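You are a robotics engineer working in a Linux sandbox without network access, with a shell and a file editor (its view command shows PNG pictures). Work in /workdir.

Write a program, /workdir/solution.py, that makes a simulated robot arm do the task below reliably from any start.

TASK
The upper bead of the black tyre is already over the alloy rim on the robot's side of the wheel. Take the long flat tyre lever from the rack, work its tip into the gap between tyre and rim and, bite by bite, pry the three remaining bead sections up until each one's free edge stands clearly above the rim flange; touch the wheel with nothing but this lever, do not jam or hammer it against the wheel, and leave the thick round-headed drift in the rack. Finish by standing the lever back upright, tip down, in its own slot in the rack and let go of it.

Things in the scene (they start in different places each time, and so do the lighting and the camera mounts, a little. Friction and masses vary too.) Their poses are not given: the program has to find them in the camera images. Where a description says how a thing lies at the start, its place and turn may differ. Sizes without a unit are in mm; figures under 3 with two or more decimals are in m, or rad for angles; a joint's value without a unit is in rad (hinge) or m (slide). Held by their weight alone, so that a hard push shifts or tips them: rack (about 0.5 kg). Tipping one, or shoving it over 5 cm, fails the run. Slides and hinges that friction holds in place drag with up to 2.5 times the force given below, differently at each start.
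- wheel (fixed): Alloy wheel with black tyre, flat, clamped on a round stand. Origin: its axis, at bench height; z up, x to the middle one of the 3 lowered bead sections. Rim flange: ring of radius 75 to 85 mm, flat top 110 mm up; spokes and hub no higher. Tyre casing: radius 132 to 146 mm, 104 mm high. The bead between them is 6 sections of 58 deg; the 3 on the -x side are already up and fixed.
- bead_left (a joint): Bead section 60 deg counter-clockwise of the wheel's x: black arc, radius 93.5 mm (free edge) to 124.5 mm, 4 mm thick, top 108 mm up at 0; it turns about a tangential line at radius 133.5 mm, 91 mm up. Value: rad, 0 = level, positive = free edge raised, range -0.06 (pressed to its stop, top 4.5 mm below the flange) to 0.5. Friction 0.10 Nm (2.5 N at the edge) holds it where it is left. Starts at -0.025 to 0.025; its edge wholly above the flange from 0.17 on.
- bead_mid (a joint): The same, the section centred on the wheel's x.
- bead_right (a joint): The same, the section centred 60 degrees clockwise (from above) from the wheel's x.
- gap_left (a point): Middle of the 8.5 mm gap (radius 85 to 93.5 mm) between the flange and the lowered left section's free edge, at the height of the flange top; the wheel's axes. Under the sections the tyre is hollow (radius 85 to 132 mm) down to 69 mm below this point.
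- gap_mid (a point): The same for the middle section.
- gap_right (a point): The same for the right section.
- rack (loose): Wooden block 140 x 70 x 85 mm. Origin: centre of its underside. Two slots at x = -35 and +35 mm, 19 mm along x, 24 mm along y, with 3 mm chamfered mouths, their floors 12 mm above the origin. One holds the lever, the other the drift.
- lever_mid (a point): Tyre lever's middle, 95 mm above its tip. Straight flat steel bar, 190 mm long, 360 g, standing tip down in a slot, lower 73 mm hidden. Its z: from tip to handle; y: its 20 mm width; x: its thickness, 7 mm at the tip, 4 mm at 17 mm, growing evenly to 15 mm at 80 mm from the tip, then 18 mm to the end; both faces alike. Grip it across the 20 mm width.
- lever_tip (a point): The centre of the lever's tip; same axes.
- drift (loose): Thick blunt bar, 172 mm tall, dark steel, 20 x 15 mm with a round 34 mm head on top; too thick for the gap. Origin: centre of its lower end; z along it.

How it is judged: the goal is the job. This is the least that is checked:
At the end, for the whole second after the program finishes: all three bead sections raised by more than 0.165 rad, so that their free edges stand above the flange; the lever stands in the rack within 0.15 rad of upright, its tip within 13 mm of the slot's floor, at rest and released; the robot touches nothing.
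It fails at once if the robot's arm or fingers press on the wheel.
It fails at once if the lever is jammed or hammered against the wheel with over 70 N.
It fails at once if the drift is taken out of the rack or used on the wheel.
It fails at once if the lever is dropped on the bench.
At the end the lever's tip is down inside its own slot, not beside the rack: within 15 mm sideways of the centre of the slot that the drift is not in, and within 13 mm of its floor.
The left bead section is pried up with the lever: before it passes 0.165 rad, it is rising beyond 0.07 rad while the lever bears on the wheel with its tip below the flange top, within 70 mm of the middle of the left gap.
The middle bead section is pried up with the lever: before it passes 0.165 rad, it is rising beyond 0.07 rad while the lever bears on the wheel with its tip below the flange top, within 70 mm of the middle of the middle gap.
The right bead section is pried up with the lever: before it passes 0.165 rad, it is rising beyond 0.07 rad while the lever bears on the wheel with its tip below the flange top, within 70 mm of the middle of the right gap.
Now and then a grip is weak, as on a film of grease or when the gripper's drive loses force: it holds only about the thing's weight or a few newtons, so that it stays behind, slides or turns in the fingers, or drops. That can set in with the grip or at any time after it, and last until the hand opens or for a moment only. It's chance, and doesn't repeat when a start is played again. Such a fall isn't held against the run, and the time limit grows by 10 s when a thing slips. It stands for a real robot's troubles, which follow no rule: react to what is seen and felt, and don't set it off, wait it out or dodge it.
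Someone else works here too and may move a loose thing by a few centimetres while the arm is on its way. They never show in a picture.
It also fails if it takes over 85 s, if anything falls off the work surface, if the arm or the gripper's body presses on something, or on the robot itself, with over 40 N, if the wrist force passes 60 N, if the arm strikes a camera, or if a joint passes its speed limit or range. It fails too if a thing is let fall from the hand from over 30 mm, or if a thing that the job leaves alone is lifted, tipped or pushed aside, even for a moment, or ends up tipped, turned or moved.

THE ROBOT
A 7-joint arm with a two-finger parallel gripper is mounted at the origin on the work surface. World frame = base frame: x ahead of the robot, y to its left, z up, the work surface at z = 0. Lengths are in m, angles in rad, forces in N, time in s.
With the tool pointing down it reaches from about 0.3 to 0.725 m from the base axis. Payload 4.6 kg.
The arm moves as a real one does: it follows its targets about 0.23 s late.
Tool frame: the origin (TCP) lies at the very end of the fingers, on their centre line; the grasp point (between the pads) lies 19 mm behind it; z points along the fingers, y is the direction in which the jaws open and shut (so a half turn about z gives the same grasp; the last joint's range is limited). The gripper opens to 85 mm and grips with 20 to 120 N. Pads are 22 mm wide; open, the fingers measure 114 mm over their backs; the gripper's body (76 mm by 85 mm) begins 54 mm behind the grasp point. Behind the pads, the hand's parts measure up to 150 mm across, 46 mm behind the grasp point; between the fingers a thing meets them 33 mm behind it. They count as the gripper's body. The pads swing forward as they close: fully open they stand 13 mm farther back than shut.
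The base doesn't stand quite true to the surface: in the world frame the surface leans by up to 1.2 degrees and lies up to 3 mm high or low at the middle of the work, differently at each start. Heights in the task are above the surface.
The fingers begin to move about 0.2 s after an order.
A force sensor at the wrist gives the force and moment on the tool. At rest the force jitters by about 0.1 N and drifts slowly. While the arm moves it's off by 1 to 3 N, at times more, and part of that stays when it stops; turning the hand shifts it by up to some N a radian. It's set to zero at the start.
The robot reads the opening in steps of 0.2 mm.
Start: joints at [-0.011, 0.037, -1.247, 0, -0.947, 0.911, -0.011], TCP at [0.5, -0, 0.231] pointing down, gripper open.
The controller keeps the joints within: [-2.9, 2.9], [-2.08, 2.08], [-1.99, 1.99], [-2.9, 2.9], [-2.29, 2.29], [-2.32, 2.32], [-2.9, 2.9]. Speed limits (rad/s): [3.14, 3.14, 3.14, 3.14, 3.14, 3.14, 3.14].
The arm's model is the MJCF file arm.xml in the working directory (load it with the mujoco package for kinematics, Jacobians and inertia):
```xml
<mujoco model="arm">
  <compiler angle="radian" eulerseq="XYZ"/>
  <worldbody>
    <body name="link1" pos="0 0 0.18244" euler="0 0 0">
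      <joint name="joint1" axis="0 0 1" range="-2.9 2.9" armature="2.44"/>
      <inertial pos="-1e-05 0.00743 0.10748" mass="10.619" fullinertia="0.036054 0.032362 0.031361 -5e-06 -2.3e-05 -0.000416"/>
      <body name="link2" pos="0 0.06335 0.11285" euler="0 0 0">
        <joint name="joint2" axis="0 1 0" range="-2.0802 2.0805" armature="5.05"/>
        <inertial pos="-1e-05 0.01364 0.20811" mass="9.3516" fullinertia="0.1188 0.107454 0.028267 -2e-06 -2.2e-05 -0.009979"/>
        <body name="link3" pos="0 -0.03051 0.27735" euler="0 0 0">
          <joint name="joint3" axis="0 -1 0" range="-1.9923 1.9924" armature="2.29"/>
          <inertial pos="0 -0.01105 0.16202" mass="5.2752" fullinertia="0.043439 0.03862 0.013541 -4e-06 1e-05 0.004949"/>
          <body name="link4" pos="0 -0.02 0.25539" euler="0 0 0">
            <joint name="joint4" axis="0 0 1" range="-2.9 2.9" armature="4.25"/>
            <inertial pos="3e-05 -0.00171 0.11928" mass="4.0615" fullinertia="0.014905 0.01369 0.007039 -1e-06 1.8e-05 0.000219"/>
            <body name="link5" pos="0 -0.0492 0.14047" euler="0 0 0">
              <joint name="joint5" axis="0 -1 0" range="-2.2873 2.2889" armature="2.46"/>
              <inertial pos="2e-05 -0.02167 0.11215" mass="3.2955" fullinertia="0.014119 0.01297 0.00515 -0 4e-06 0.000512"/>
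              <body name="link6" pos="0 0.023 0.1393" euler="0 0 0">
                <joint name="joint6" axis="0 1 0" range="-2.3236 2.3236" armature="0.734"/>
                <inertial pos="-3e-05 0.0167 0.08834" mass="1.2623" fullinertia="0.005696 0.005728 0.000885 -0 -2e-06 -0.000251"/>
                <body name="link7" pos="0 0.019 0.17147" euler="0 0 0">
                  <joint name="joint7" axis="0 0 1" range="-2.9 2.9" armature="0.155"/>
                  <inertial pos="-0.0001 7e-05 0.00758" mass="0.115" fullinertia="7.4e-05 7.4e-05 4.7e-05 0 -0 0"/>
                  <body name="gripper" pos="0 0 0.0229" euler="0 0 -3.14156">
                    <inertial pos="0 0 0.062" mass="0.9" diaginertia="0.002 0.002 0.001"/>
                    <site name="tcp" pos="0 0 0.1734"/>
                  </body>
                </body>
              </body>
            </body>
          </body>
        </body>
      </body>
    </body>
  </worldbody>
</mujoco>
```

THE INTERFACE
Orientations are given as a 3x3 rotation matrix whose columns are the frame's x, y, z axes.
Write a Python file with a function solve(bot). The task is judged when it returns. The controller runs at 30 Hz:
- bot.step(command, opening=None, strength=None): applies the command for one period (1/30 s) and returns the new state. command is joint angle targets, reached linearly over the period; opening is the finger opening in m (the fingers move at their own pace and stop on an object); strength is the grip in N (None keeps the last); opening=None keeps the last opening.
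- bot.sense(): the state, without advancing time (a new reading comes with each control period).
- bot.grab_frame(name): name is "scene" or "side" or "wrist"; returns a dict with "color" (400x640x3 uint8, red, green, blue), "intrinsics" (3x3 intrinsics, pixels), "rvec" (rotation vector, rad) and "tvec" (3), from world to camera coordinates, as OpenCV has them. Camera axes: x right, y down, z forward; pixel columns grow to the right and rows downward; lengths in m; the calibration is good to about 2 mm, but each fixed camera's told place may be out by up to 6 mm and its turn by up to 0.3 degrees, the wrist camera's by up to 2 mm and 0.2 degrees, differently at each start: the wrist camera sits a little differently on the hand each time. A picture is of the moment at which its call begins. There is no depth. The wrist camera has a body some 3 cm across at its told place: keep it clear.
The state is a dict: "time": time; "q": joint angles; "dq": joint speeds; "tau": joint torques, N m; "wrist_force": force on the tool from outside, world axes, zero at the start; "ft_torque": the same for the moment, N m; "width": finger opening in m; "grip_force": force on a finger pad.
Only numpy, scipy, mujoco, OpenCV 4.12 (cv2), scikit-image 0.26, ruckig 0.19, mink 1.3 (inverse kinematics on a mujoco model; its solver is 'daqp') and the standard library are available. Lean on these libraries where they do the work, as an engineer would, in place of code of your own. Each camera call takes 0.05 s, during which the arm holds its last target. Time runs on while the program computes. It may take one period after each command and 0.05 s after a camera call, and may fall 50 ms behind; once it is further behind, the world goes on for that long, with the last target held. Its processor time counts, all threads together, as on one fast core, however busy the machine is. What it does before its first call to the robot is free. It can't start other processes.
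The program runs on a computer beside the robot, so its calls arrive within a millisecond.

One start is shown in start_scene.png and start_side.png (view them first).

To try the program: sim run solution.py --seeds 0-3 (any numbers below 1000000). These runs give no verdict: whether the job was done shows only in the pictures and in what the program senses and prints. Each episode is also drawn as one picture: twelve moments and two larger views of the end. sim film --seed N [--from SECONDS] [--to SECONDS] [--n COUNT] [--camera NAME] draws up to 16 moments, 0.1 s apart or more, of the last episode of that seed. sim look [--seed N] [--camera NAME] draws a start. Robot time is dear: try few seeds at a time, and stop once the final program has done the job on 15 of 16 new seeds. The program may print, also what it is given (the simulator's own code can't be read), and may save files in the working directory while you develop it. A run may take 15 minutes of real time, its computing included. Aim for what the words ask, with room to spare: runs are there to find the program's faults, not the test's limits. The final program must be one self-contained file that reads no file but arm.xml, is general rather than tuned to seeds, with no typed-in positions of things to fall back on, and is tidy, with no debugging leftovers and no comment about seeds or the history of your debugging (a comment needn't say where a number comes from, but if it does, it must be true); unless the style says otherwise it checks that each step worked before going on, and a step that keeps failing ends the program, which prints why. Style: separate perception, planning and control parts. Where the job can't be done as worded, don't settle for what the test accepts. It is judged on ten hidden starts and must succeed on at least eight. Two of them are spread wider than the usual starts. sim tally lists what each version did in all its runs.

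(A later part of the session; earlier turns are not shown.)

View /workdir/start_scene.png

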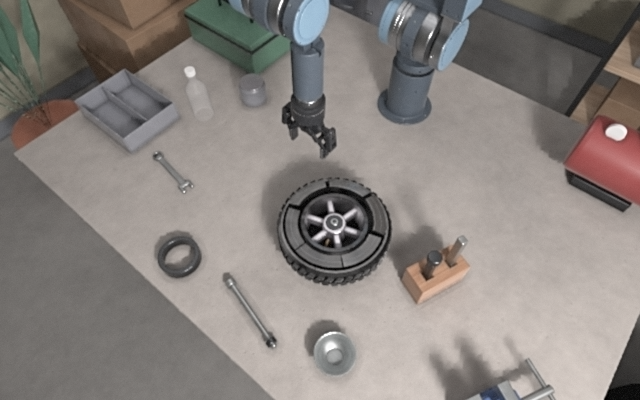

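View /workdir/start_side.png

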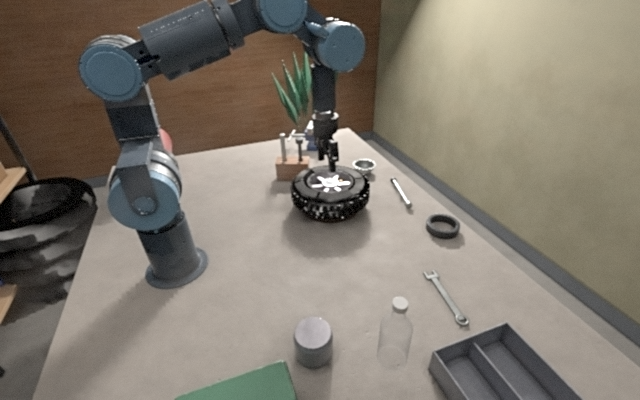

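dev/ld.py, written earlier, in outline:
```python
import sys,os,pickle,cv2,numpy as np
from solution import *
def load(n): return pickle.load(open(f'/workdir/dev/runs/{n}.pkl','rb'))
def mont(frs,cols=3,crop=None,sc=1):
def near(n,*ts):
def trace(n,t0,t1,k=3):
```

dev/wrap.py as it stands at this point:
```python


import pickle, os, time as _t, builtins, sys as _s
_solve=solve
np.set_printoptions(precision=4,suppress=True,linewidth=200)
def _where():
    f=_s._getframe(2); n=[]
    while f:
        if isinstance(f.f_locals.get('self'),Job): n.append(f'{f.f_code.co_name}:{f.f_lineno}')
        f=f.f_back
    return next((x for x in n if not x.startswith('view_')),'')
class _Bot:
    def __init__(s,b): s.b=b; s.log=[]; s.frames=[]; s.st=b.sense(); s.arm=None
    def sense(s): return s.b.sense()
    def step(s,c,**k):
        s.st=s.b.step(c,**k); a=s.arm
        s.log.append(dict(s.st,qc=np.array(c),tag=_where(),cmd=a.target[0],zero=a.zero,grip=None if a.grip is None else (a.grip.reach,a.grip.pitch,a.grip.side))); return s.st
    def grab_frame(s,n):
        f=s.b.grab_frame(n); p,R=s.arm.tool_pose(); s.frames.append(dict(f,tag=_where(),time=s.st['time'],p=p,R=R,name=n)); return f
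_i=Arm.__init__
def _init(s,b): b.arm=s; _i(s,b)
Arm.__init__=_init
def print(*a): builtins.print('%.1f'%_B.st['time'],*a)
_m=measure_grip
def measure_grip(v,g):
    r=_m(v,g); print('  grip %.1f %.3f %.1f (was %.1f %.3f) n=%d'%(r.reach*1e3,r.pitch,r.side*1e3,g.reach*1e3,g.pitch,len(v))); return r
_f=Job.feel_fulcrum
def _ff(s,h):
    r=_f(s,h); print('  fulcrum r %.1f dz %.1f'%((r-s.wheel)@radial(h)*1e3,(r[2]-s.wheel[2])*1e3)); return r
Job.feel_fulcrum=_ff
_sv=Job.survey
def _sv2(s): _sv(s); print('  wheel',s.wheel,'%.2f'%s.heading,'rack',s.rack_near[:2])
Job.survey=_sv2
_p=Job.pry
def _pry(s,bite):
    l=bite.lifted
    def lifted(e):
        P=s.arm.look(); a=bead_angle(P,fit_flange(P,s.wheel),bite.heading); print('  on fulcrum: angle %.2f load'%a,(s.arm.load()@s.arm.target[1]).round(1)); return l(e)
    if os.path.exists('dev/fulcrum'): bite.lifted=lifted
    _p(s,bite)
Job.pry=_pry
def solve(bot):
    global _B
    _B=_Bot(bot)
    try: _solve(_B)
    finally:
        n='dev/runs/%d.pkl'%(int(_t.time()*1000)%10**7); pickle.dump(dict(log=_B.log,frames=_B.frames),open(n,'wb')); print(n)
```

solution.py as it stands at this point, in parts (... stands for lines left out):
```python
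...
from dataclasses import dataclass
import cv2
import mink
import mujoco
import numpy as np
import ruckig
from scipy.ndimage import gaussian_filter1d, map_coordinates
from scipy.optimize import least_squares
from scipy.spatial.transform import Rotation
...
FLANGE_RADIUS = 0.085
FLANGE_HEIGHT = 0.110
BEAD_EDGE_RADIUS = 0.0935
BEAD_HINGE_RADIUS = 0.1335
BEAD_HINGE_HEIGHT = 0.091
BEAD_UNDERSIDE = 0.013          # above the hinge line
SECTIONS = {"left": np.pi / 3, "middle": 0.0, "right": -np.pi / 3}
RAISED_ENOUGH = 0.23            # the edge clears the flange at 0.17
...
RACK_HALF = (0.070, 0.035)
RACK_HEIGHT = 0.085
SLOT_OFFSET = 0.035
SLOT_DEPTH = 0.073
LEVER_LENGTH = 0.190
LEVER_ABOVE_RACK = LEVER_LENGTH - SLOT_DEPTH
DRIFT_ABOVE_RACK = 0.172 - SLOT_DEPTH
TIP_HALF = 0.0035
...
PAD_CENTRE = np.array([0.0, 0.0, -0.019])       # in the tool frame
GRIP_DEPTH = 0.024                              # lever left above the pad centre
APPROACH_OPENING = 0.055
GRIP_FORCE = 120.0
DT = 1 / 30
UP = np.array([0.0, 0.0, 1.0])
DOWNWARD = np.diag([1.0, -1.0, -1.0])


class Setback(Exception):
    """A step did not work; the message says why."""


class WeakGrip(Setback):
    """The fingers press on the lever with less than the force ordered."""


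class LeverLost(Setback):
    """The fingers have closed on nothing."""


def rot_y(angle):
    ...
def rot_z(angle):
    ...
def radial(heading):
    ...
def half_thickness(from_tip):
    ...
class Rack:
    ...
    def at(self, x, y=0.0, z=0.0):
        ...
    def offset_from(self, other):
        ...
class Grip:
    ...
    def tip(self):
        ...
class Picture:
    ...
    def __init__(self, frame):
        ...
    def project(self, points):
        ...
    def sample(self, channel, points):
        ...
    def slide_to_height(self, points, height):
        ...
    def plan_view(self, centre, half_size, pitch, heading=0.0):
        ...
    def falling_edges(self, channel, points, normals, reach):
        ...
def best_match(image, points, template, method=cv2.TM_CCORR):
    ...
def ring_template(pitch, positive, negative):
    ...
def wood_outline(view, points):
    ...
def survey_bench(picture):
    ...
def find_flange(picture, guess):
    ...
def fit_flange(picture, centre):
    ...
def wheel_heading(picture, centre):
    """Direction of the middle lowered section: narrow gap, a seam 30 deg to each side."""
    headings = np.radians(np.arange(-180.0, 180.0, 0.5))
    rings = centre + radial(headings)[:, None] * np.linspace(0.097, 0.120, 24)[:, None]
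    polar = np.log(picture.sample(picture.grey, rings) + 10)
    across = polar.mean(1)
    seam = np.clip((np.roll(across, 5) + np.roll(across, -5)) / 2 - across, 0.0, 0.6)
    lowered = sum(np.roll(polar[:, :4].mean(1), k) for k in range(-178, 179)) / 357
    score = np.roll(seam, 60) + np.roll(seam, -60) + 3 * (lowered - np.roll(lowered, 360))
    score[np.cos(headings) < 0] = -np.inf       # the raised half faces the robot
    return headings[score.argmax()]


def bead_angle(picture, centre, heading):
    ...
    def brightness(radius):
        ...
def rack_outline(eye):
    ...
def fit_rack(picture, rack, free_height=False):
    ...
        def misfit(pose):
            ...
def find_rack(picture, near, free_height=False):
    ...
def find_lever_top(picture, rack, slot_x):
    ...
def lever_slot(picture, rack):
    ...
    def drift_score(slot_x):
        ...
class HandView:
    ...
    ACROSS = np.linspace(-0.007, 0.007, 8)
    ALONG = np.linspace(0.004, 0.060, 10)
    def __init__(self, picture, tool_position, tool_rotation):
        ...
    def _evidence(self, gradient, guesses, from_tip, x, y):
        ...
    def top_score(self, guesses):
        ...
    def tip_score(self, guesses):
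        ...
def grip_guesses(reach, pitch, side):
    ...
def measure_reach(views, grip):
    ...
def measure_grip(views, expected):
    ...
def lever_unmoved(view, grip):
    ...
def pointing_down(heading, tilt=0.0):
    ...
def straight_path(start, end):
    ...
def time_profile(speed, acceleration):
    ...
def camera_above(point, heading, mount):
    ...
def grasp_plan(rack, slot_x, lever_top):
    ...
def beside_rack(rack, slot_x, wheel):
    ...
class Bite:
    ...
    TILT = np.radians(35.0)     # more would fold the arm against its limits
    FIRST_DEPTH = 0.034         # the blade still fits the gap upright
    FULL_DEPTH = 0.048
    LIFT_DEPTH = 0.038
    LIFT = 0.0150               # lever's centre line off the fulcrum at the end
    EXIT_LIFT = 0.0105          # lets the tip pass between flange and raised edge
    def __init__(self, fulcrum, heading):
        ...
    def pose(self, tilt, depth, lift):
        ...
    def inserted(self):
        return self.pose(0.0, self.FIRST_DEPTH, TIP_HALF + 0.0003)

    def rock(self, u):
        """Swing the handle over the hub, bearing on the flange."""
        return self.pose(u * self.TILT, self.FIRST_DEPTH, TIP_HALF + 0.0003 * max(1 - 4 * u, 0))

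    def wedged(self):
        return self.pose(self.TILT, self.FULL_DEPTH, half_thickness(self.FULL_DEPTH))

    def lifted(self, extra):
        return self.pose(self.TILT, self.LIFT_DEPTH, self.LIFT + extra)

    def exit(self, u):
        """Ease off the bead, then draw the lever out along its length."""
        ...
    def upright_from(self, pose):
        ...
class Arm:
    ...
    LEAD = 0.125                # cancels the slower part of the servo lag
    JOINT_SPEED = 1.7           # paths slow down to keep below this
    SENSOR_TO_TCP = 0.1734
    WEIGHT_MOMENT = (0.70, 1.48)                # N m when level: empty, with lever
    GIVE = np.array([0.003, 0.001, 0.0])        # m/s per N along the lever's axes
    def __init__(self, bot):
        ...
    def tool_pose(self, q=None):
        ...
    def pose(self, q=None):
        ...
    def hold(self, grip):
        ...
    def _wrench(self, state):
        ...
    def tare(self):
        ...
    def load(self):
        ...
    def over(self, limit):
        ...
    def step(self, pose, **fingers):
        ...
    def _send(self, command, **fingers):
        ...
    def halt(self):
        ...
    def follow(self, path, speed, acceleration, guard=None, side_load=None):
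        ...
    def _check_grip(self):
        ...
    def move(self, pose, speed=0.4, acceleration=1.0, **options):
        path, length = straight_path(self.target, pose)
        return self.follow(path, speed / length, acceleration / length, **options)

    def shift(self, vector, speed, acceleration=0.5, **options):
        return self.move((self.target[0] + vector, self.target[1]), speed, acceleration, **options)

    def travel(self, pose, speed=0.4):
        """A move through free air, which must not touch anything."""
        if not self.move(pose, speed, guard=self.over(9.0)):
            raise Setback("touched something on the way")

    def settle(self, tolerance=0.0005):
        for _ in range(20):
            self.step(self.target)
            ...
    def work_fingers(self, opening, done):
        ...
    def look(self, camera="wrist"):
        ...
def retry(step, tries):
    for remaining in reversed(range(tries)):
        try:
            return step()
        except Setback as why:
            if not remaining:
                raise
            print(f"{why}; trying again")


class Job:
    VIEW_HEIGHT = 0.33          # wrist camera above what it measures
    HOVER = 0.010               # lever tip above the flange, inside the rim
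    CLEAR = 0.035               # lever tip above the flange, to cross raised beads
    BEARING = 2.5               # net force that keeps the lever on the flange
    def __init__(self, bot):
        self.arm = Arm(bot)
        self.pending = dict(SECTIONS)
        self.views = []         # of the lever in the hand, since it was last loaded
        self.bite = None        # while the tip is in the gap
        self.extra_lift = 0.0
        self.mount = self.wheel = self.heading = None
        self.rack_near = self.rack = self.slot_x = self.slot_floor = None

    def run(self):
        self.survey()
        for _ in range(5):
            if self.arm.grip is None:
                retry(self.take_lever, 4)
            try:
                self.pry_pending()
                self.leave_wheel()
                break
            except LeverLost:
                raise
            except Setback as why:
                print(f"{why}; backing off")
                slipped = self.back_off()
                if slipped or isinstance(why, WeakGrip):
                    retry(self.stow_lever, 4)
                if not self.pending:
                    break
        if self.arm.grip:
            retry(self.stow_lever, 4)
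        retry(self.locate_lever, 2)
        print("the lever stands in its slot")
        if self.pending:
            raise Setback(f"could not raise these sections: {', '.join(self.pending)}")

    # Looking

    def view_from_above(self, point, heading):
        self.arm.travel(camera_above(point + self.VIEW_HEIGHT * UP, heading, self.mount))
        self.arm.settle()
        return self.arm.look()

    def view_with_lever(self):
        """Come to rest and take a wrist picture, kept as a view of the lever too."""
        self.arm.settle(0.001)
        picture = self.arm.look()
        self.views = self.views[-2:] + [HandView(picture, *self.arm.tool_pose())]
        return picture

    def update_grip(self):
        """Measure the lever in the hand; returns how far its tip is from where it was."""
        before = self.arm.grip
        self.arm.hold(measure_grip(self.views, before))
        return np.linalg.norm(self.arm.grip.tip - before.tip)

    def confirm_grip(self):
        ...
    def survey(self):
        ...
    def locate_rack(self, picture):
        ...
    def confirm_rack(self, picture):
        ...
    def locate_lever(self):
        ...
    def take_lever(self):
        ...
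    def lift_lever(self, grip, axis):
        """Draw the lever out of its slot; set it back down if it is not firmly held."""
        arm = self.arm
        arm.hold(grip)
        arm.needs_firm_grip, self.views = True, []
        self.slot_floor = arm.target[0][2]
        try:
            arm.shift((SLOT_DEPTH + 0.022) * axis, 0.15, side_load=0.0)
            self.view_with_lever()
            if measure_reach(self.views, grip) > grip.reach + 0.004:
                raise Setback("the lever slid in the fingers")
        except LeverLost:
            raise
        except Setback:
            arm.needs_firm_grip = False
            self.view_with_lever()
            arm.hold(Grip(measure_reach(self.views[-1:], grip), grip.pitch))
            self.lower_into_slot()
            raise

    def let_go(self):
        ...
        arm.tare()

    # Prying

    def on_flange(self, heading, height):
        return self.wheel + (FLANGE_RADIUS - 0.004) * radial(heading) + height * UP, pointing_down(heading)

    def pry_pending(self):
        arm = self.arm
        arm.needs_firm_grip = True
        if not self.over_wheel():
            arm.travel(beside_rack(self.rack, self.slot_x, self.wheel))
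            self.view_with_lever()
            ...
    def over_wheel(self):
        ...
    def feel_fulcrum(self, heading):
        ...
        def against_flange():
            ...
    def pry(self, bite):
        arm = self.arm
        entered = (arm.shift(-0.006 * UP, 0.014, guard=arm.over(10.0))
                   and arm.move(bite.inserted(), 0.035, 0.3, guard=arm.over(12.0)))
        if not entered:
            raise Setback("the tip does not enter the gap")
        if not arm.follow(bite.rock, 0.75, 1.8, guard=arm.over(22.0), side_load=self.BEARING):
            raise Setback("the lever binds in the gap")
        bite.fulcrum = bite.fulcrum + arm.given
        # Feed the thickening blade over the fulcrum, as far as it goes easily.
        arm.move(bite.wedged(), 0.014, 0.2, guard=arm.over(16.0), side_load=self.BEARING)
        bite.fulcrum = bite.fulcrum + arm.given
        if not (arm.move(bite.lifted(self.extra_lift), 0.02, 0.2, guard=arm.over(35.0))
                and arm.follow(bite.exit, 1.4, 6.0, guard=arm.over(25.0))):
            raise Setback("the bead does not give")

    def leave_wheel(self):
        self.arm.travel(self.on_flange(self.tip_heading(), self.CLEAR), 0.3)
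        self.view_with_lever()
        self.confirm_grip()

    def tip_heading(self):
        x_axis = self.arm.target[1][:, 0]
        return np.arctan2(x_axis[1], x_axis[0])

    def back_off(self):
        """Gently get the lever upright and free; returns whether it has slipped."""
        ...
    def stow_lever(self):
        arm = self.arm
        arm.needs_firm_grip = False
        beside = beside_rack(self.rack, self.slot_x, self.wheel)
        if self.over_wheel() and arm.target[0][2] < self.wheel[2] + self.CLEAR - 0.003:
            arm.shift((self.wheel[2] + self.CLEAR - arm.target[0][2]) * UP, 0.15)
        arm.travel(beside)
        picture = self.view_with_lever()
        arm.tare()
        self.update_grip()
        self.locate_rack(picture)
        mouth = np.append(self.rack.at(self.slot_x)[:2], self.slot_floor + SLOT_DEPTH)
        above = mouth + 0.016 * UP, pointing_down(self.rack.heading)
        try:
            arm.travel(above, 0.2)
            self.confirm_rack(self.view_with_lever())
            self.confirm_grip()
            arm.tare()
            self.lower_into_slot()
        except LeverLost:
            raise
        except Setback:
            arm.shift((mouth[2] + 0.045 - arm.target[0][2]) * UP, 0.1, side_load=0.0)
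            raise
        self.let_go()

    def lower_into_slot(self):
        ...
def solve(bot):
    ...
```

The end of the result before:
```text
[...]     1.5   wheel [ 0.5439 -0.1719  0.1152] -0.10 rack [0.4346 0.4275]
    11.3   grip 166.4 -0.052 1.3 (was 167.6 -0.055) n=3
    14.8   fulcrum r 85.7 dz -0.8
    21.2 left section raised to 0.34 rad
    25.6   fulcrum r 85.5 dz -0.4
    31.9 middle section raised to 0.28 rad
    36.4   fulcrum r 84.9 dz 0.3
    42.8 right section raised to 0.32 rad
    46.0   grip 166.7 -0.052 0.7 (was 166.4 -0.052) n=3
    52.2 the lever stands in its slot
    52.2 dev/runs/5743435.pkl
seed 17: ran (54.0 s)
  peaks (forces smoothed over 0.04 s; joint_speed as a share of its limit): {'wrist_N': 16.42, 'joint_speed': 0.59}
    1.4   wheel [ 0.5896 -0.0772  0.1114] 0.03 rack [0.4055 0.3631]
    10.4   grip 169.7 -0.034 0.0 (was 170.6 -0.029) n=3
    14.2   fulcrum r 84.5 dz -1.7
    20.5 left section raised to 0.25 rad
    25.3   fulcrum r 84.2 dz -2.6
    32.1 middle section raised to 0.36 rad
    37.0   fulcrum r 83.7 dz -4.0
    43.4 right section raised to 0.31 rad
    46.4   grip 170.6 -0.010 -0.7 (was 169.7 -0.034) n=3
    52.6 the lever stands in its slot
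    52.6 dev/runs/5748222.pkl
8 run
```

```bash
cd /workdir; python - <<'E'
s=open('solution.py').read()
def rep(a,b,n=1):
    global s
    assert s.count(a)==n,(s.count(a),a); s=s.replace(a,b)
rep('"""The fingers press on the lever with less than the force ordered."""','"""The fingers have lost force, or the lever gives way between them."""')
rep("score[np.cos(headings) < 0] = -np.inf       # the raised half faces the robot","score[radial(headings) @ centre < 0] = -np.inf      # the raised half faces the robot")
a=s.index("    def run(self):"); b=s.index("    # Looking")
s=s[:a]+'''    def run(self):
        self.survey()
        for _ in range(5):
            if self.arm.grip is None:
                retry(self.take_lever, 4)
            grip_is_sound = self.work_on_wheel()
            if not self.pending:
                break
            if not grip_is_sound:
                self.return_lever()
        if self.arm.grip:
            self.return_lever()
        retry(self.locate_lever, 2)
        print("the lever stands in its slot")
        if self.pending:
            raise Setback(f"could not raise these sections: {', '.join(self.pending)}")

    def work_on_wheel(self):
        """Pry what is left, or back off; returns whether the grip is fit to go on with."""
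        try:
            self.pry_pending()
            self.arm.travel(self.on_flange(self.tip_heading(), self.CLEAR), 0.3)
            self.view_with_lever()
            self.confirm_grip()
            return True
        except LeverLost:
            raise
        except Setback as why:
            print(f"{why}; backing off")
            self.setbacks_in_grip += 1
            slipped = self.back_off()
            return not (slipped or isinstance(why, WeakGrip) or self.setbacks_in_grip > 1)

    def return_lever(self):
        try:
            retry(self.stow_lever, 4)
        except LeverLost as why:
            print(f"{why}; looking whether it is in its slot")
            self.let_go()

'''+s[b:]
rep('''            if not remaining:
''','''            if not remaining or isinstance(why, LeverLost):
''')
rep('''    def leave_wheel(self):
        self.arm.travel(self.on_flange(self.tip_heading(), self.CLEAR), 0.3)
        self.view_with_lever()
        self.confirm_grip()

''','')
rep("        self.extra_lift = 0.0\n","        self.extra_lift = 0.0\n        self.setbacks_in_grip = 0\n")
rep("arm.needs_firm_grip, self.views = True, []","arm.needs_firm_grip, self.views, self.setbacks_in_grip = True, [], 0")
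rep('''                raise Setback("the lever slid in the fingers")
        except LeverLost:
            raise
''','''                raise Setback("the lever slid in the fingers")
        except LeverLost:
            raise Setback("the lever stayed behind") from None
''')
rep('''        if not arm.follow(bite.rock, 0.75, 1.8, guard=arm.over(22.0), side_load=self.BEARING):
            raise Setback("the lever binds in the gap")
        bite.fulcrum = bite.fulcrum + arm.given
        # Feed the thickening blade over the fulcrum, as far as it goes easily.
        arm.move(bite.wedged(), 0.014, 0.2, guard=arm.over(16.0), side_load=self.BEARING)
        bite.fulcrum = bite.fulcrum + arm.given
''','''        if not self.bear_on_flange(bite.rock, 0.75, 1.8, limit=22.0):
            raise Setback("the lever binds in the gap")
        self.bear_on_flange(bite.feed, 1.0, 12.0, limit=16.0)       # as far as it goes easily
''')
rep('''    def tip_heading(self):''','''    def bear_on_flange(self, path, speed, acceleration, limit):
        """Follow a path while pressing on the fulcrum, and learn where that really is."""
        arm = self.arm

        def turning():
            return np.linalg.norm(arm.given) > 0.006

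        done = arm.follow(path, speed, acceleration, side_load=self.BEARING,
                          guard=lambda: arm.over(limit)() or turning())
        self.bite.fulcrum = self.bite.fulcrum + arm.given
        if turning():
            raise WeakGrip("the lever turns in the fingers")
        return done

    def tip_heading(self):''')
rep('''    def wedged(self):
        return self.pose(self.TILT, self.FULL_DEPTH, half_thickness(self.FULL_DEPTH))
''','''    def feed(self, u):
        """Slide the thickening blade in over the fulcrum."""
        depth = self.FIRST_DEPTH + u * (self.FULL_DEPTH - self.FIRST_DEPTH)
        return self.pose(self.TILT, depth, half_thickness(depth))
''')
rep('''    def travel(self, pose, speed=0.4):
        """A move through free air, which must not touch anything."""
        if not self.move(pose, speed, guard=self.over(9.0)):''','''    def travel(self, pose, speed=0.4, limit=9.0):
        """A move through free air, which must not touch anything."""
        if not self.move(pose, speed, guard=self.over(limit)):''')
rep("arm.travel(above, 0.2)","arm.travel(above, 0.2, limit=4.5)")
open('solution.py','w').write(s)

w=open('dev/wrap.py').read()
w=w.replace("_p=Job.pry","""_b=Job.bear_on_flange
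_G=[]
def _bb(s,*a,**k):
    r=_b(s,*a,**k); _G.append(round(float(np.linalg.norm(s.arm.given))*1e3,1)); return r
Job.bear_on_flange=_bb
_p=Job.pry""").replace("print(n)","print(n,'given',_G)")
w=w.replace("        s.st=s.b.step(c,**k); a=s.arm\n","""        a=s.arm; tag=_where().split(':')[0]; fake=None
        if FAULT:
            kind,where,nth,delay=FAULT
            if tag!=s.last and tag==where: s.n+=1
            if s.n==nth and s.t0 is None: s.t0=s.st['time']+delay
            if s.t0 is not None and s.st['time']>=s.t0 and not s.over:
                if k.get('opening',0)>.03: s.over=True
                elif kind=='drive': k=dict(k,strength=60.)
                elif kind=='grease': k=dict(k,strength=20.); fake=117.
                elif kind=='slide':
                    fake=117.; i=round((s.st['time']-s.t0)*30)
                    if i==0: k=dict(k,opening=.0207,strength=20.)
                    if i==SL: k=dict(k,opening=0.,strength=120.)
                    if i>30: s.over=True
            s.last=tag
        s.st=s.b.step(c,**k)
        if fake: s.st=dict(s.st,grip_force=fake)
""").replace("s.arm=None","s.arm=None; s.last=''; s.n=0; s.t0=None; s.over=False")
w=w.replace("class _Bot:","FAULT=None; SL=3\nclass _Bot:")
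open('dev/wrap.py','w').write(w)
E
cat > inj.sh <<'E'
cd /workdir; (cat solution.py dev/wrap.py; echo "FAULT=$2") > inj$1.py; sim run inj$1.py --seeds $1 | grep -v -e printed -e '^1 run'; rm inj$1.py
E
sh inj.sh 20 "('drive','bear_on_flange',2,2.3)"; sh inj.sh 21 "('grease','feel_fulcrum',1,0)"; sh inj.sh 22 "('grease','pry',4,0.1)"
cd dev; python -c "
from ld import *
F=[]
for n in (5748222,5670089):
    f=load(n)['frames']; F+=[x for x in f if x['tag'].startswith('pry_pending')][1:2]+f[-5:-1]
mont(F,10,(300,150,380,350),2.4)"
```

View /workdir/m.png

```text
seed 20: ran (52.3 s)
  peaks (forces smoothed over 0.04 s; joint_speed as a share of its limit): {'wrist_N': 16.72, 'joint_speed': 0.56}
    1.0   wheel [ 0.4948 -0.0518  0.1131] -0.22 rack [0.5228 0.3555]
    10.0   grip 168.5 -0.038 1.3 (was 168.8 -0.042) n=3
    13.7   fulcrum r 85.5 dz -2.1
    20.0 left section raised to 0.28 rad
    24.4   fulcrum r 84.9 dz -0.9
    30.8 middle section raised to 0.34 rad
    35.4   fulcrum r 84.8 dz -0.8
    41.8 right section raised to 0.33 rad
    44.7   grip 168.8 -0.038 2.0 (was 168.5 -0.038) n=3
    51.0 the lever stands in its slot
    51.0 dev/runs/5900323.pkl given [0.4, 0.5, 0.5, 0.1, 1.0, 0.7]
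seed 20 drawn, picture: /workdir/pics/film_30_20.png
seed 21: ran (75.9 s)
  peaks (forces smoothed over 0.04 s; joint_speed as a share of its limit): {'wrist_N': 13.03, 'joint_speed': 0.57}
    0.9   wheel [ 0.5127 -0.0028  0.1133] -0.30 rack [0.5195 0.3407]
    9.2 the lever seems to have moved in the fingers; backing off
    10.9   grip 168.8 -0.050 2.0 (was 169.4 -0.050) n=2
    11.8   grip 168.8 -0.054 2.0 (was 168.8 -0.050) n=3
    17.0 felt no flange beside the tip; backing off
    19.2   grip 170.3 0.007 1.3 (was 168.8 -0.054) n=2
    20.7   grip 170.6 -0.002 0.7 (was 170.3 0.007) n=3
    32.6   grip 167.9 -0.002 2.0 (was 168.8 0.000) n=3
    36.6   fulcrum r 84.3 dz -3.0
    43.5 left section raised to 0.33 rad
    48.1   fulcrum r 84.2 dz -2.8
    54.5 middle section raised to 0.33 rad
    59.0   fulcrum r 84.3 dz -1.1
    65.8 right section raised to 0.34 rad
    68.4   grip 167.9 0.002 2.0 (was 167.9 -0.002) n=3
    74.5 the lever stands in its slot
    74.5 dev/runs/6001072.pkl given [0.6, 0.8, 1.0, 0.5, 1.1, 0.9]
seed 21 drawn, picture: /workdir/pics/film_31_21.png
seed 22: ran (96.05 s)
  peaks (forces smoothed over 0.04 s; joint_speed as a share of its limit): {'wrist_N': 14.69, 'joint_speed': 0.56}
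    1.2   wheel [ 0.5758 -0.0681  0.1083] -0.25 rack [0.4604 0.2856]
    9.5   grip 167.3 -0.051 1.3 (was 168.2 -0.046) n=3
    14.2   fulcrum r 80.5 dz -2.1
    21.0 the left section stands at only 0.13 rad; backing off
    23.8   grip 158.0 0.397 -2.0 (was 167.3 -0.051) n=2
    25.2   grip 172.4 -0.018 0.7 (was 158.0 0.397) n=3
    36.8   grip 167.6 -0.002 1.3 (was 168.5 0.000) n=3
    37.5 the grip has gone weak; backing off
    39.6   grip 173.3 0.010 2.7 (was 167.6 -0.002) n=2
    41.0   grip 172.7 -0.010 1.3 (was 173.3 0.010) n=3
    52.6   grip 167.3 -0.006 1.3 (was 168.5 0.000) n=3
    56.5   fulcrum r 84.4 dz -1.8
    63.4 left section raised to 0.35 rad
    68.1   fulcrum r 84.1 dz -1.5
    74.6 middle section raised to 0.36 rad
    79.1   fulcrum r 84.1 dz -0.7
    86.0 right section raised to 0.36 rad
    88.6   grip 167.6 -0.002 1.3 (was 167.3 -0.006) n=3
    94.7 the lever stands in its slot
    94.7 dev/runs/6136010.pkl given [5.8, 2.5, 0.4, 0.8, 1.0, 0.7, 1.0, 1.0]
seed 22 drawn, picture: /workdir/pics/film_32_22.png
```

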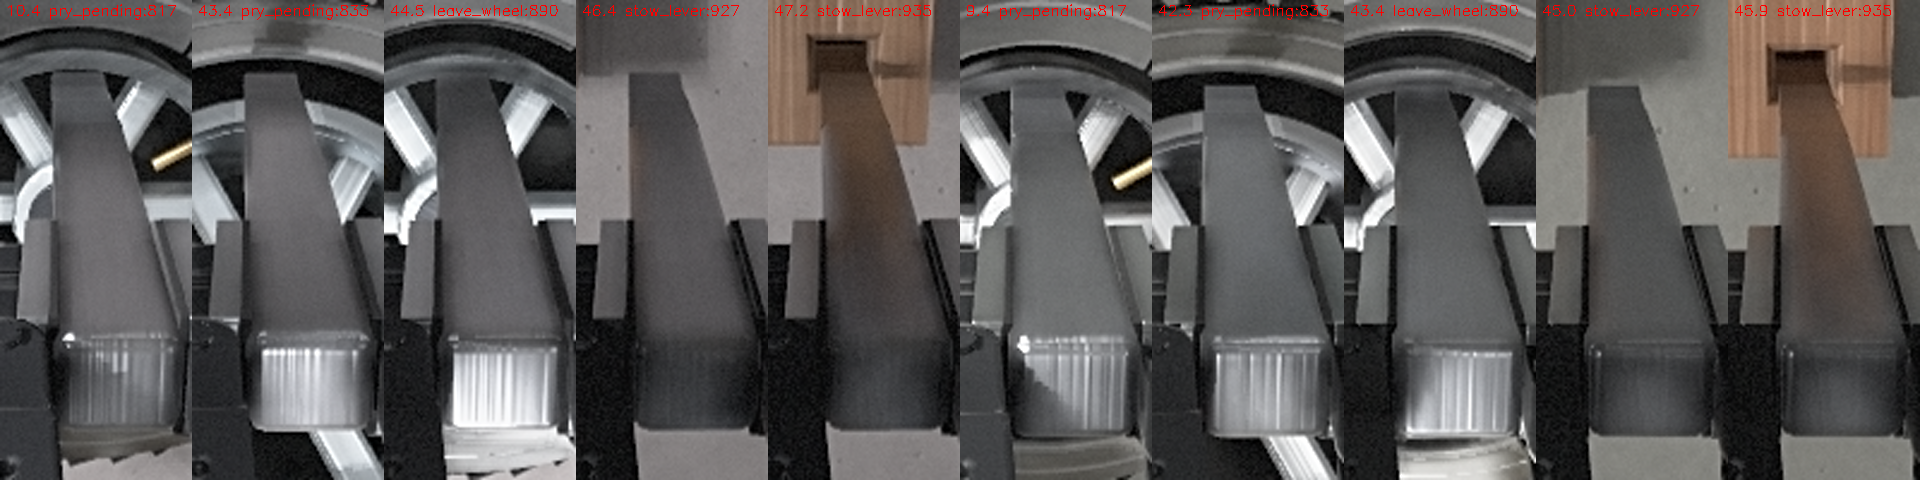

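```bash
cd /workdir/dev; python -c "
from ld import *
import itertools
for n in (5900323,6001072,6136010):
    L=[l for l in load(n)['log'] if l['grip']]
    print(n,[(round(next(g)['time'],1),k) for k,g in itertools.groupby(L,lambda l:(round(l['width']*1e3,1),int(round(l['grip_force'],-1))))])
trace(6136010,11,24,10)
F=load(6136010)['frames']; mont([f for f in F if 9<f['time']<27 or 36<f['time']<42.5],7,(270,120,430,370),1.6)
F=load(6001072)['frames']
for f in F:
    if 7<f['time']<12.5:
        V=HandView(Picture(f),f['p'],f['R']); G=grip_guesses(np.arange(.165,.174,.0005),-.05,0); print(f['time'],V.top_score(G).round(1))
"
```

View /workdir/m.png

```text
5900323 [(6.7, (18.6, 120))]
6001072 [(5.8, (18.6, 120)), (12.6, (19.0, 120)), (12.7, (19.1, 120)), (29.1, (18.6, 120))]
6136010 [(6.0, (18.6, 120)), (37.5, (19.3, 70)), (37.5, (19.5, 40)), (37.6, (19.6, 40)), (37.6, (18.6, 120))]
11.02 feel_fulcrum:866 [632.6 -10.2 110.4] [-0.   0.1  1. ] [ 0.   0.  -0.5] w 18.6 g 117
11.35 feel_fulcrum:866 [632.6 -10.2 106.7] [-0.   0.1  1. ] [ 0.   0.  -0.9] w 18.6 g 117
11.68 feel_fulcrum:873 [632.2 -10.2 106.4] [-0.5  0.  -1.3] [-0.1  0.  -0.6] w 18.6 g 118
12.02 feel_fulcrum:874 [636.8  -6.3 107.5] [-2.7 -3.  -0.2] [ 0.   0.  -0.6] w 18.6 g 118
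12.35 feel_fulcrum:877 [640.   -2.6 107.5] [-0.1  0.1  1.2] [-0.2 -0.   0.2] w 18.6 g 118
12.68 feel_fulcrum:886 [640.   -2.7 104.7] [ 0.4  0.4 -0.1] [-0.1 -0.  -0.2] w 18.6 g 118
13.02 feel_fulcrum:886 [638.9  -3.6 104.8] [0.3 0.7 0. ] [-0.2 -0.  -0.1] w 18.6 g 118
13.35 feel_fulcrum:886 [637.8  -5.1 104.8] [0.4 0.4 0. ] [ 0.6 -0.1 -0.2] w 18.6 g 118
13.68 feel_fulcrum:886 [636.5  -6.4 104.8] [0.4 0.3 0. ] [ 0.6 -0.1 -0.5] w 18.6 g 117
14.02 feel_fulcrum:886 [635.3  -7.7 104.8] [ 0.3  0.2 -0. ] [ 0.6 -0.  -0.4] w 18.6 g 117
14.35 pry:892 [634.8  -8.4 104.4] [-0.  -0.2  1.2] [ 0.2 -0.  -0.3] w 18.6 g 117
14.68 pry:892 [634.8  -8.3  99.9] [-0.1 -0.2  1. ] [ 0.2 -0.  -0. ] w 18.6 g 117
15.02 pry:893 [635.   -8.3  96.8] [ 0.2 -0.2  3.1] [-0.2  0.   0.1] w 18.6 g 117
15.35 pry:893 [634.9  -8.1  85.3] [-0.1 -0.1  3.3] [-0.2 -0.  -0.2] w 18.6 g 117
15.68 pry:893 [635.2  -7.8  74.4] [0.2 0.1 2.1] [ 0.5 -0.  -0. ] w 18.6 g 117
16.02 bear_on_flange:910 [634.8  -8.6  71.6] [ 0.  -0.4 -0.7] [ 0.7 -0.2 -0.1] w 18.6 g 117
16.35 bear_on_flange:910 [636.   -7.5  72.3] [-0.5 -1.1 -0.6] [0.8 0.1 0.1] w 18.6 g 117
16.68 bear_on_flange:910 [638.2  -4.5  73.5] [-1.  -0.9 -0.7] [1.1 0.3 1.6] w 18.6 g 117
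17.02 bear_on_flange:910 [640.9  -1.7  75.4] [-1.1 -0.8 -0.9] [1.3 0.3 0.7] w 18.6 g 117
17.35 bear_on_flange:910 [643.7   1.4  78.1] [-0.6 -0.  -0.6] [0.6 0.9 1.6] w 18.6 g 117
17.68 bear_on_flange:910 [644.2   1.7  79.2] [0.  0.4 0.5] [ 1.5 -0.6  1. ] w 18.6 g 117
18.02 bear_on_flange:910 [644.9   1.3  77.2] [-0.3 -1.2  1.3] [ 1.4 -0.9 -3.4] w 18.6 g 118
18.35 bear_on_flange:910 [646.9   3.4  73.3] [-0.1 -0.9  1.5] [ 1.7  0.4 -3.7] w 18.6 g 118
18.68 bear_on_flange:910 [648.4   5.7  69.2] [-0.3 -0.4  1.3] [ 1.6  0.2 -3.7] w 18.6 g 118
19.02 pry:899 [649.2   6.5  66.5] [ 0.1  0.1 -0.2] [ 1.7  0.8 -2.8] w 18.6 g 118
19.35 pry:899 [648.4   7.8  69.7] [-1.5  0.6 -3.1] [-0.  -0.1  0.6] w 18.6 g 118
19.68 pry:899 [650.3   8.   77.3] [-0.5 -0.1 -2. ] [-0.1  0.   0.2] w 18.6 g 117
20.02 pry:900 [650.9   8.3  80.7] [ 0.5  0.5 -0.5] [-0.   0.1  0.3] w 18.6 g 117
20.35 pry:900 [644.3   1.4  89.5] [ 3.2  3.1 -4.8] [ 1.4 -0.   0.7] w 18.6 g 117
20.68 pry:900 [633.3  -8.4 106.8] [ 1.7  2.9 -5.1] [-0.1 -0.   0.1] w 18.6 g 117
21.02 pry_pending:851 [629.  -14.  117.4] [ 0.  -0.1  0.1] [ 0.8 -0.   0.8] w 18.6 g 119
21.40 back_off:936 [628.8 -13.1 119.2] [-0.2  0.8 -1.9] [-0.4  0.   0.8] w 18.6 g 119
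21.73 back_off:936 [628.6 -13.9 130.1] [-0.5  0.  -3.8] [-0.2  0.  -0.2] w 18.6 g 119
22.07 back_off:936 [629.3 -14.4 144.9] [ 0.2 -0.4 -3. ] [ 0.  -0.  -0.3] w 18.6 g 119
22.40 back_off:936 [630.  -14.3 154.9] [ 1.  -0.3 -0.2] [ 0.3  0.  -0.3] w 18.6 g 119
22.78 back_off:936 [628.9 -13.9 155.9] [1.3 1.5 0.2] [ 0.1 -0.   0.4] w 18.6 g 119
23.12 back_off:936 [614.7 -28.9 158.2] [ 8.6  8.8 -1.5] [0.  0.  0.6] w 18.6 g 119
23.45 back_off:936 [585.1 -59.6 163.9] [ 5.   5.1 -0.7] [-0.3 -0.   0. ] w 18.6 g 119
23.83 stow_lever:950 [622.  -17.5 190.2] [ 0.  -0.1 -0. ] [ 0.2 -0.  -0.1] w 18.6 g 119
7.6667 [0.4 0.5 0.5 0.6 0.7 0.8 1.1 1.2 1.  1.2 1.1 0.4 0.6 0.7 0.7 0.5 0.5 0.5]
9.15 [0.4 0.6 0.8 1.  1.1 0.9 0.7 0.7 0.6 0.7 0.7 0.6 0.5 0.3 0.3 0.3 0.3 0.3]
9.7667 [0.5 0.9 0.8 0.4 0.5 0.9 1.  1.  1.  0.7 0.9 0.5 0.5 0.4 0.3 0.2 0.2 0.3]
10.95 [0.3 0.5 0.5 0.4 0.7 0.7 1.1 1.3 1.4 1.4 1.3 0.6 0.9 0.5 0.5 0.3 0.4 0.4]
11.7667 [0.8 0.9 1.  0.8 0.8 1.1 0.9 0.9 1.1 0.9 0.7 0.5 0.5 0.3 0.3 0.3 0.3 0.2]
12.3167 [0.6 0.7 0.7 0.8 0.7 1.2 1.3 1.3 1.1 1.1 1.1 0.7 0.4 0.3 0.2 0.2 0.2 0.3]
```

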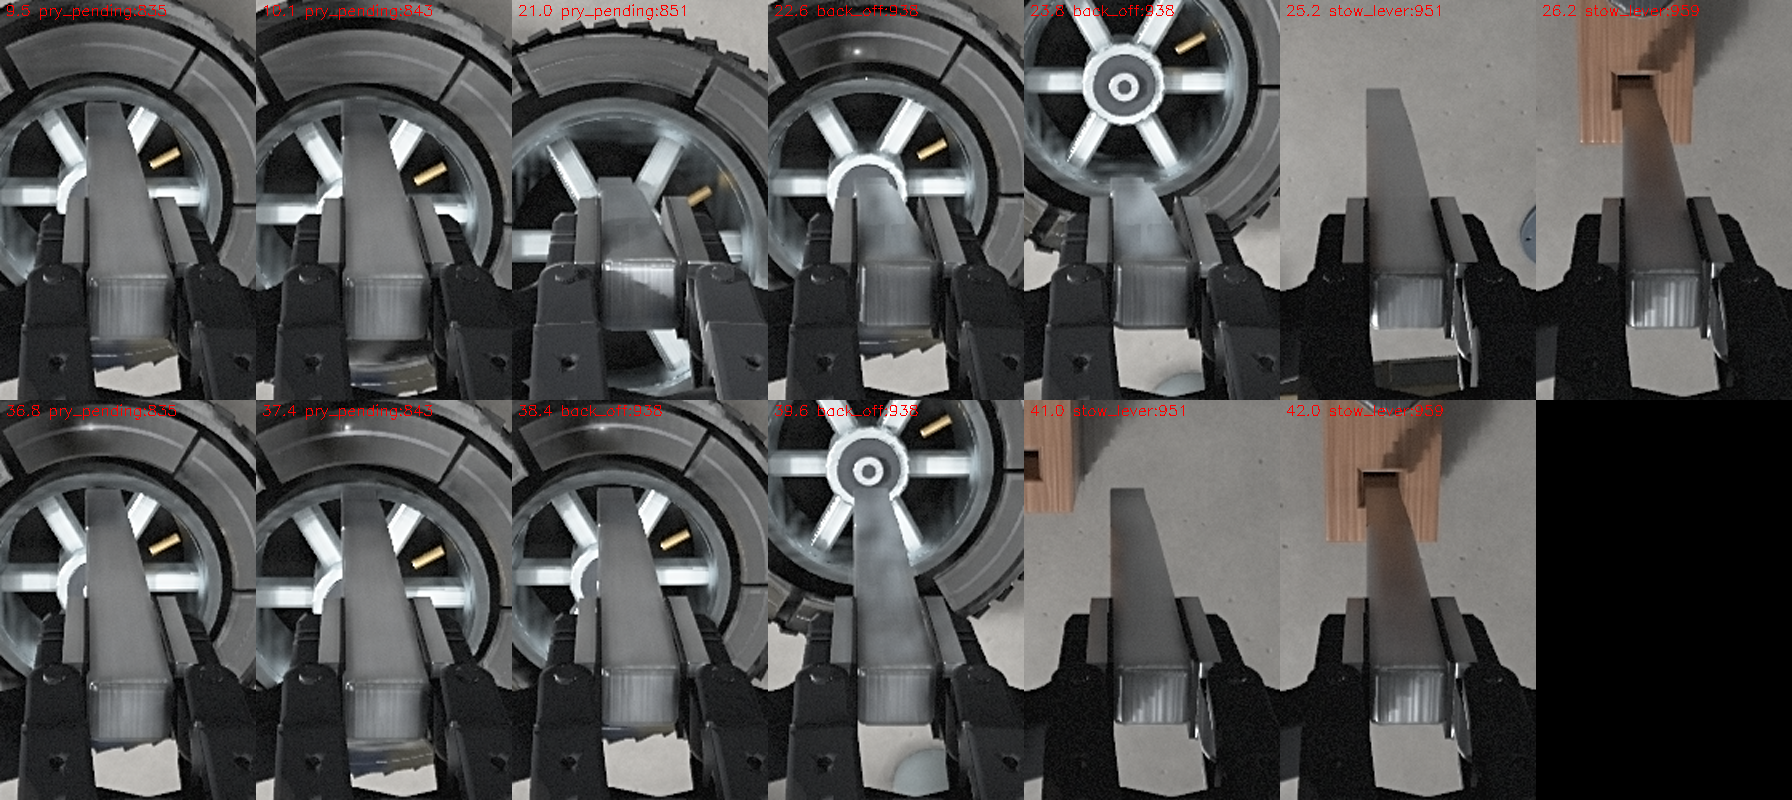

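```bash
cd /workdir/dev; sed -n 10,42p wrap.py; python -c "
from ld import *
trace(6001072,12.3,17.2,8); trace(6136010,37.4,38,1); phases(6001072)"
```

```text
        f=f.f_back
    return next((x for x in n if not x.startswith('view_')),'')
FAULT=None; SL=3
class _Bot:
    def __init__(s,b): s.b=b; s.log=[]; s.frames=[]; s.st=b.sense(); s.arm=None; s.last=''; s.n=0; s.t0=None; s.over=False
    def sense(s): return s.b.sense()
    def step(s,c,**k):
        a=s.arm; tag=_where().split(':')[0]; fake=None
        if FAULT:
            kind,where,nth,delay=FAULT
            if tag!=s.last and tag==where: s.n+=1
            if s.n==nth and s.t0 is None: s.t0=s.st['time']+delay
            if s.t0 is not None and s.st['time']>=s.t0 and not s.over:
                if k.get('opening',0)>.03: s.over=True
                elif kind=='drive': k=dict(k,strength=60.)
                elif kind=='grease': k=dict(k,strength=20.); fake=117.
                elif kind=='slide':
                    fake=117.; i=round((s.st['time']-s.t0)*30)
                    if i==0: k=dict(k,opening=.0207,strength=20.)
                    if i==SL: k=dict(k,opening=0.,strength=120.)
                    if i>30: s.over=True
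            s.last=tag
        s.st=s.b.step(c,**k)
        if fake: s.st=dict(s.st,grip_force=fake)
        s.log.append(dict(s.st,qc=np.array(c),tag=_where(),cmd=a.target[0],zero=a.zero,grip=None if a.grip is None else (a.grip.reach,a.grip.pitch,a.grip.side))); return s.st
    def grab_frame(s,n):
        f=s.b.grab_frame(n); p,R=s.arm.tool_pose(); s.frames.append(dict(f,tag=_where(),time=s.st['time'],p=p,R=R,name=n)); return f
_i=Arm.__init__
def _init(s,b): b.arm=s; _i(s,b)
Arm.__init__=_init
def print(*a): builtins.print('%.1f'%_B.st['time'],*a)
_m=measure_grip
def measure_grip(v,g):
12.32 pry_pending:843 [571.3  52.2 124. ] [-0.7 -0.3  0.7] [ 0.1 -0.   0.9] w 18.6 g 117
12.63 feel_fulcrum:866 [572.4  52.4 122.5] [ 0.5 -0.   1.5] [ 0.   0.1 -0.8] w 19.0 g 117
12.90 feel_fulcrum:866 [572.1  52.4 119.3] [ 0.1 -0.   1.3] [ 0.1  0.  -0.6] w 19.1 g 117
13.17 feel_fulcrum:866 [572.   52.4 116.2] [ 0.  -0.   1.1] [ 0.1  0.  -0.8] w 19.1 g 117
13.43 feel_fulcrum:866 [571.9  52.5 113.2] [-0.  0.  1.] [ 0.1  0.  -0.7] w 19.1 g 117
13.70 feel_fulcrum:866 [571.9  52.5 110.2] [-0.  0.  1.] [ 0.  -0.  -0.6] w 19.1 g 117
13.97 feel_fulcrum:873 [572.5  52.5 109. ] [ 0.5  0.  -1.1] [  0.3  -0.7 -10.7] w 19.1 g 117
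14.23 feel_fulcrum:874 [571.7  52.5 109.9] [-2.4 -2.  -0.8] [-0.1  0.  -1.1] w 19.1 g 117
14.50 feel_fulcrum:874 [579.6  59.4 110.4] [-0.8 -0.9 -0.2] [ 0.2  0.  -0.7] w 19.1 g 117
14.77 feel_fulcrum:877 [580.3  60.6 110.5] [0.  0.4 1.6] [-0.2 -0.1 -0.4] w 19.1 g 117
15.03 feel_fulcrum:886 [580.4  60.4 107.9] [0.3 0.3 0.2] [-0.1 -0.  -0.2] w 19.1 g 117
15.30 feel_fulcrum:886 [579.4  60.  107.7] [ 0.3  0.9 -0.1] [-0.1  0.   0.5] w 19.1 g 117
15.57 feel_fulcrum:886 [578.5  58.7 107.7] [ 0.3  0.5 -0. ] [-0.1 -0.   0.2] w 19.1 g 117
15.83 feel_fulcrum:886 [577.5  57.6 107.8] [0.4 0.3 0. ] [ 0.1 -0.  -0.3] w 19.1 g 117
16.10 feel_fulcrum:886 [576.5  56.6 107.8] [ 0.4  0.2 -0. ] [ 0.1 -0.   0. ] w 19.1 g 117
16.37 feel_fulcrum:886 [575.6  55.7 107.8] [ 0.4  0.2 -0. ] [ 0.2 -0.   0.3] w 19.1 g 117
16.63 feel_fulcrum:886 [574.6  54.7 107.8] [ 0.3  0.1 -0. ] [ 0.2 -0.  -0.1] w 19.1 g 117
16.90 feel_fulcrum:886 [573.6  53.8 107.8] [ 0.4  0.1 -0. ] [ 0.2 -0.   0.1] w 19.1 g 117
17.17 back_off:936 [573.   53.3 107.8] [-0.  -0.1 -1.1] [0.1 0.1 0. ] w 19.1 g 117
37.45 feel_fulcrum:866 [633.2 -11.1 118.3] [-0.  -0.3  0. ] [ 0.1  0.  -1. ] w 18.6 g 117
37.48 feel_fulcrum:866 [633.4 -11.1 118.3] [ 0.1 -0.3  0.2] [ 0.  -0.  -1.9] w 19.3 g 65
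37.52 feel_fulcrum:866 [633.4 -11.  118.3] [ 0.2 -0.2  0.5] [ 0.   0.1 -0.9] w 19.5 g 43
37.55 feel_fulcrum:866 [633.5 -11.  118.3] [ 0.1  0.  -0. ] [ 0.   0.1 -1.4] w 19.5 g 38
37.58 back_off:936 [633.5 -11.  118.2] [ 0.1  0.  -0.1] [ 0.1  0.  -1.4] w 19.6 g 36
37.62 back_off:936 [633.5 -11.  118.2] [ 0.1  0.  -0.3] [ 0.   0.1 -1.5] w 19.6 g 36
37.65 back_off:936 [633.5 -11.  118.2] [ 0.1  0.  -0.6] [-0.2 -0.  -0.9] w 18.6 g 119
37.68 back_off:936 [633.5 -11.  118.2] [ 0.   0.  -1.2] [-0.1  0.  -1.5] w 18.6 g 119
37.72 back_off:936 [633.5 -11.  118.2] [ 0.   0.  -2.2] [ 0.1  0.  -1.2] w 18.6 g 119
37.75 back_off:936 [633.3 -11.  118.4] [-0.1  0.  -3.4] [ 0.2  0.2 -0.5] w 18.6 g 119
37.78 back_off:936 [632.8 -11.  119.1] [-0.6  0.  -4.5] [-0.  -0.  -0.5] w 18.6 g 119
37.82 back_off:936 [632.4 -11.  120.3] [-1.   0.  -5.5] [-0.1 -0.1 -0.6] w 18.6 g 119
37.85 back_off:936 [632.4 -11.  121.9] [-1.   0.  -6.5] [-0.   0.  -0.5] w 18.6 g 119
37.88 back_off:936 [632.6 -11.  123.9] [-0.8  0.  -7.4] [ 0.   0.  -0.3] w 18.6 g 119
37.92 back_off:936 [632.8 -11.  126.2] [-0.6  0.  -8.1] [ 0.1  0.  -0.4] w 18.6 g 119
37.95 back_off:936 [633.  -11.  128.9] [-0.4  0.  -8.5] [ 0.1  0.  -0.8] w 18.6 g 119
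37.98 back_off:936 [633.1 -11.  131.8] [-0.3  0.1 -8.7] [ 0.   0.1 -0.8] w 18.6 g 119
0.1 survey:735 | 1.0 locate_lever:752 | 2.8 locate_lever:757 | 3.7 take_lever:774 | 3.7 take_lever:778 | 4.4 take_lever:779 | 4.5 take_lever:778 | 5.2 take_lever:779 | 5.3 take_lever:782 | 5.8 lift_lever:797 | 6.8 lift_lever:798 | 6.9 pry_pending:831 | 7.7 pry_pending:832 | 7.8 pry_pending:834 | 9.2 pry_pending:835 | 9.2 back_off:936 | 9.8 back_off:938 | 9.8 back_off:936 | 10.9 back_off:938 | 11.0 pry_pending:834 | 11.8 pry_pending:835 | 11.8 pry_pending:842 | 12.3 pry_pending:843 | 12.4 feel_fulcrum:866 | 13.9 feel_fulcrum:873 | 14.1 feel_fulcrum:874 | 14.6 feel_fulcrum:875 | 14.6 feel_fulcrum:877 | 15.0 feel_fulcrum:886 | 17.1 back_off:936 | 18.0 back_off:938 | 18.1 back_off:936 | 19.2 back_off:938 | 19.3 stow_lever:950 | 20.7 stow_lever:951 | 20.8 stow_lever:958 | 21.6 stow_lever:959 | 21.7 lower_into_slot:976 | 25.0 let_go:815 | 25.5 let_go:818 | 26.1 let_go:819 | 26.2 locate_lever:757 | 27.1 take_lever:774 | 27.1 take_lever:778 | 27.8 take_lever:779 | 27.9 take_lever:778 | 28.6 take_lever:779 | 28.7 take_lever:782 | 29.1 lift_lever:797 | 30.2 lift_lever:798 | 30.3 pry_pending:831 | 31.0 pry_pending:832 | 31.1 pry_pending:834 | 32.5 pry_pending:835 | 32.7 pry_pending:842 | 33.2 pry_pending:843 | 33.2 feel_fulcrum:866 | 34.6 feel_fulcrum:873 | 34.9 feel_fulcrum:874 | 35.3 feel_fulcrum:875 | 35.4 feel_fulcrum:877 | 35.7 feel_fulcrum:886 | 36.6 pry:892 | 37.2 pry:893 | 38.2 bear_on_flange:910 | 41.4 pry:899 | 42.4 pry:900 | 43.5 pry_pending:851 | 43.5 pry_pending:842 | 44.9 pry_pending:843 | 45.0 feel_fulcrum:866 | 46.1 feel_fulcrum:873 | 46.3 feel_fulcrum:874 | 46.8 feel_fulcrum:875 | 46.8 feel_fulcrum:877 | 47.2 feel_fulcrum:886 | 48.1 pry:892 | 48.7 pry:893 | 49.8 bear_on_flange:910 | 52.6 pry:899 | 53.4 pry:900 | 54.5 pry_pending:851 | 54.6 pry_pending:842 | 55.9 pry_pending:843 | 56.0 feel_fulcrum:866 | 57.0 feel_fulcrum:873 | 57.2 feel_fulcrum:874 | 57.6 feel_fulcrum:875 | 57.7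 feel_fulcrum:877 | 58.1 feel_fulcrum:886 | 59.0 pry:892 | 59.5 pry:893 | 60.6 bear_on_flange:910 | 63.7 pry:899 | 64.7 pry:900 | 65.8 pry_pending:851 | 65.9 work_on_wheel:687 | 66.8 work_on_wheel:688 | 67.0 stow_lever:950 | 68.4 stow_lever:951 | 68.5 stow_lever:958 | 69.2 stow_lever:959 | 69.3 lower_into_slot:976 | 72.5 let_go:815 | 73.0 let_go:818 | 73.7 let_go:819 | 73.7 locate_lever:757
```

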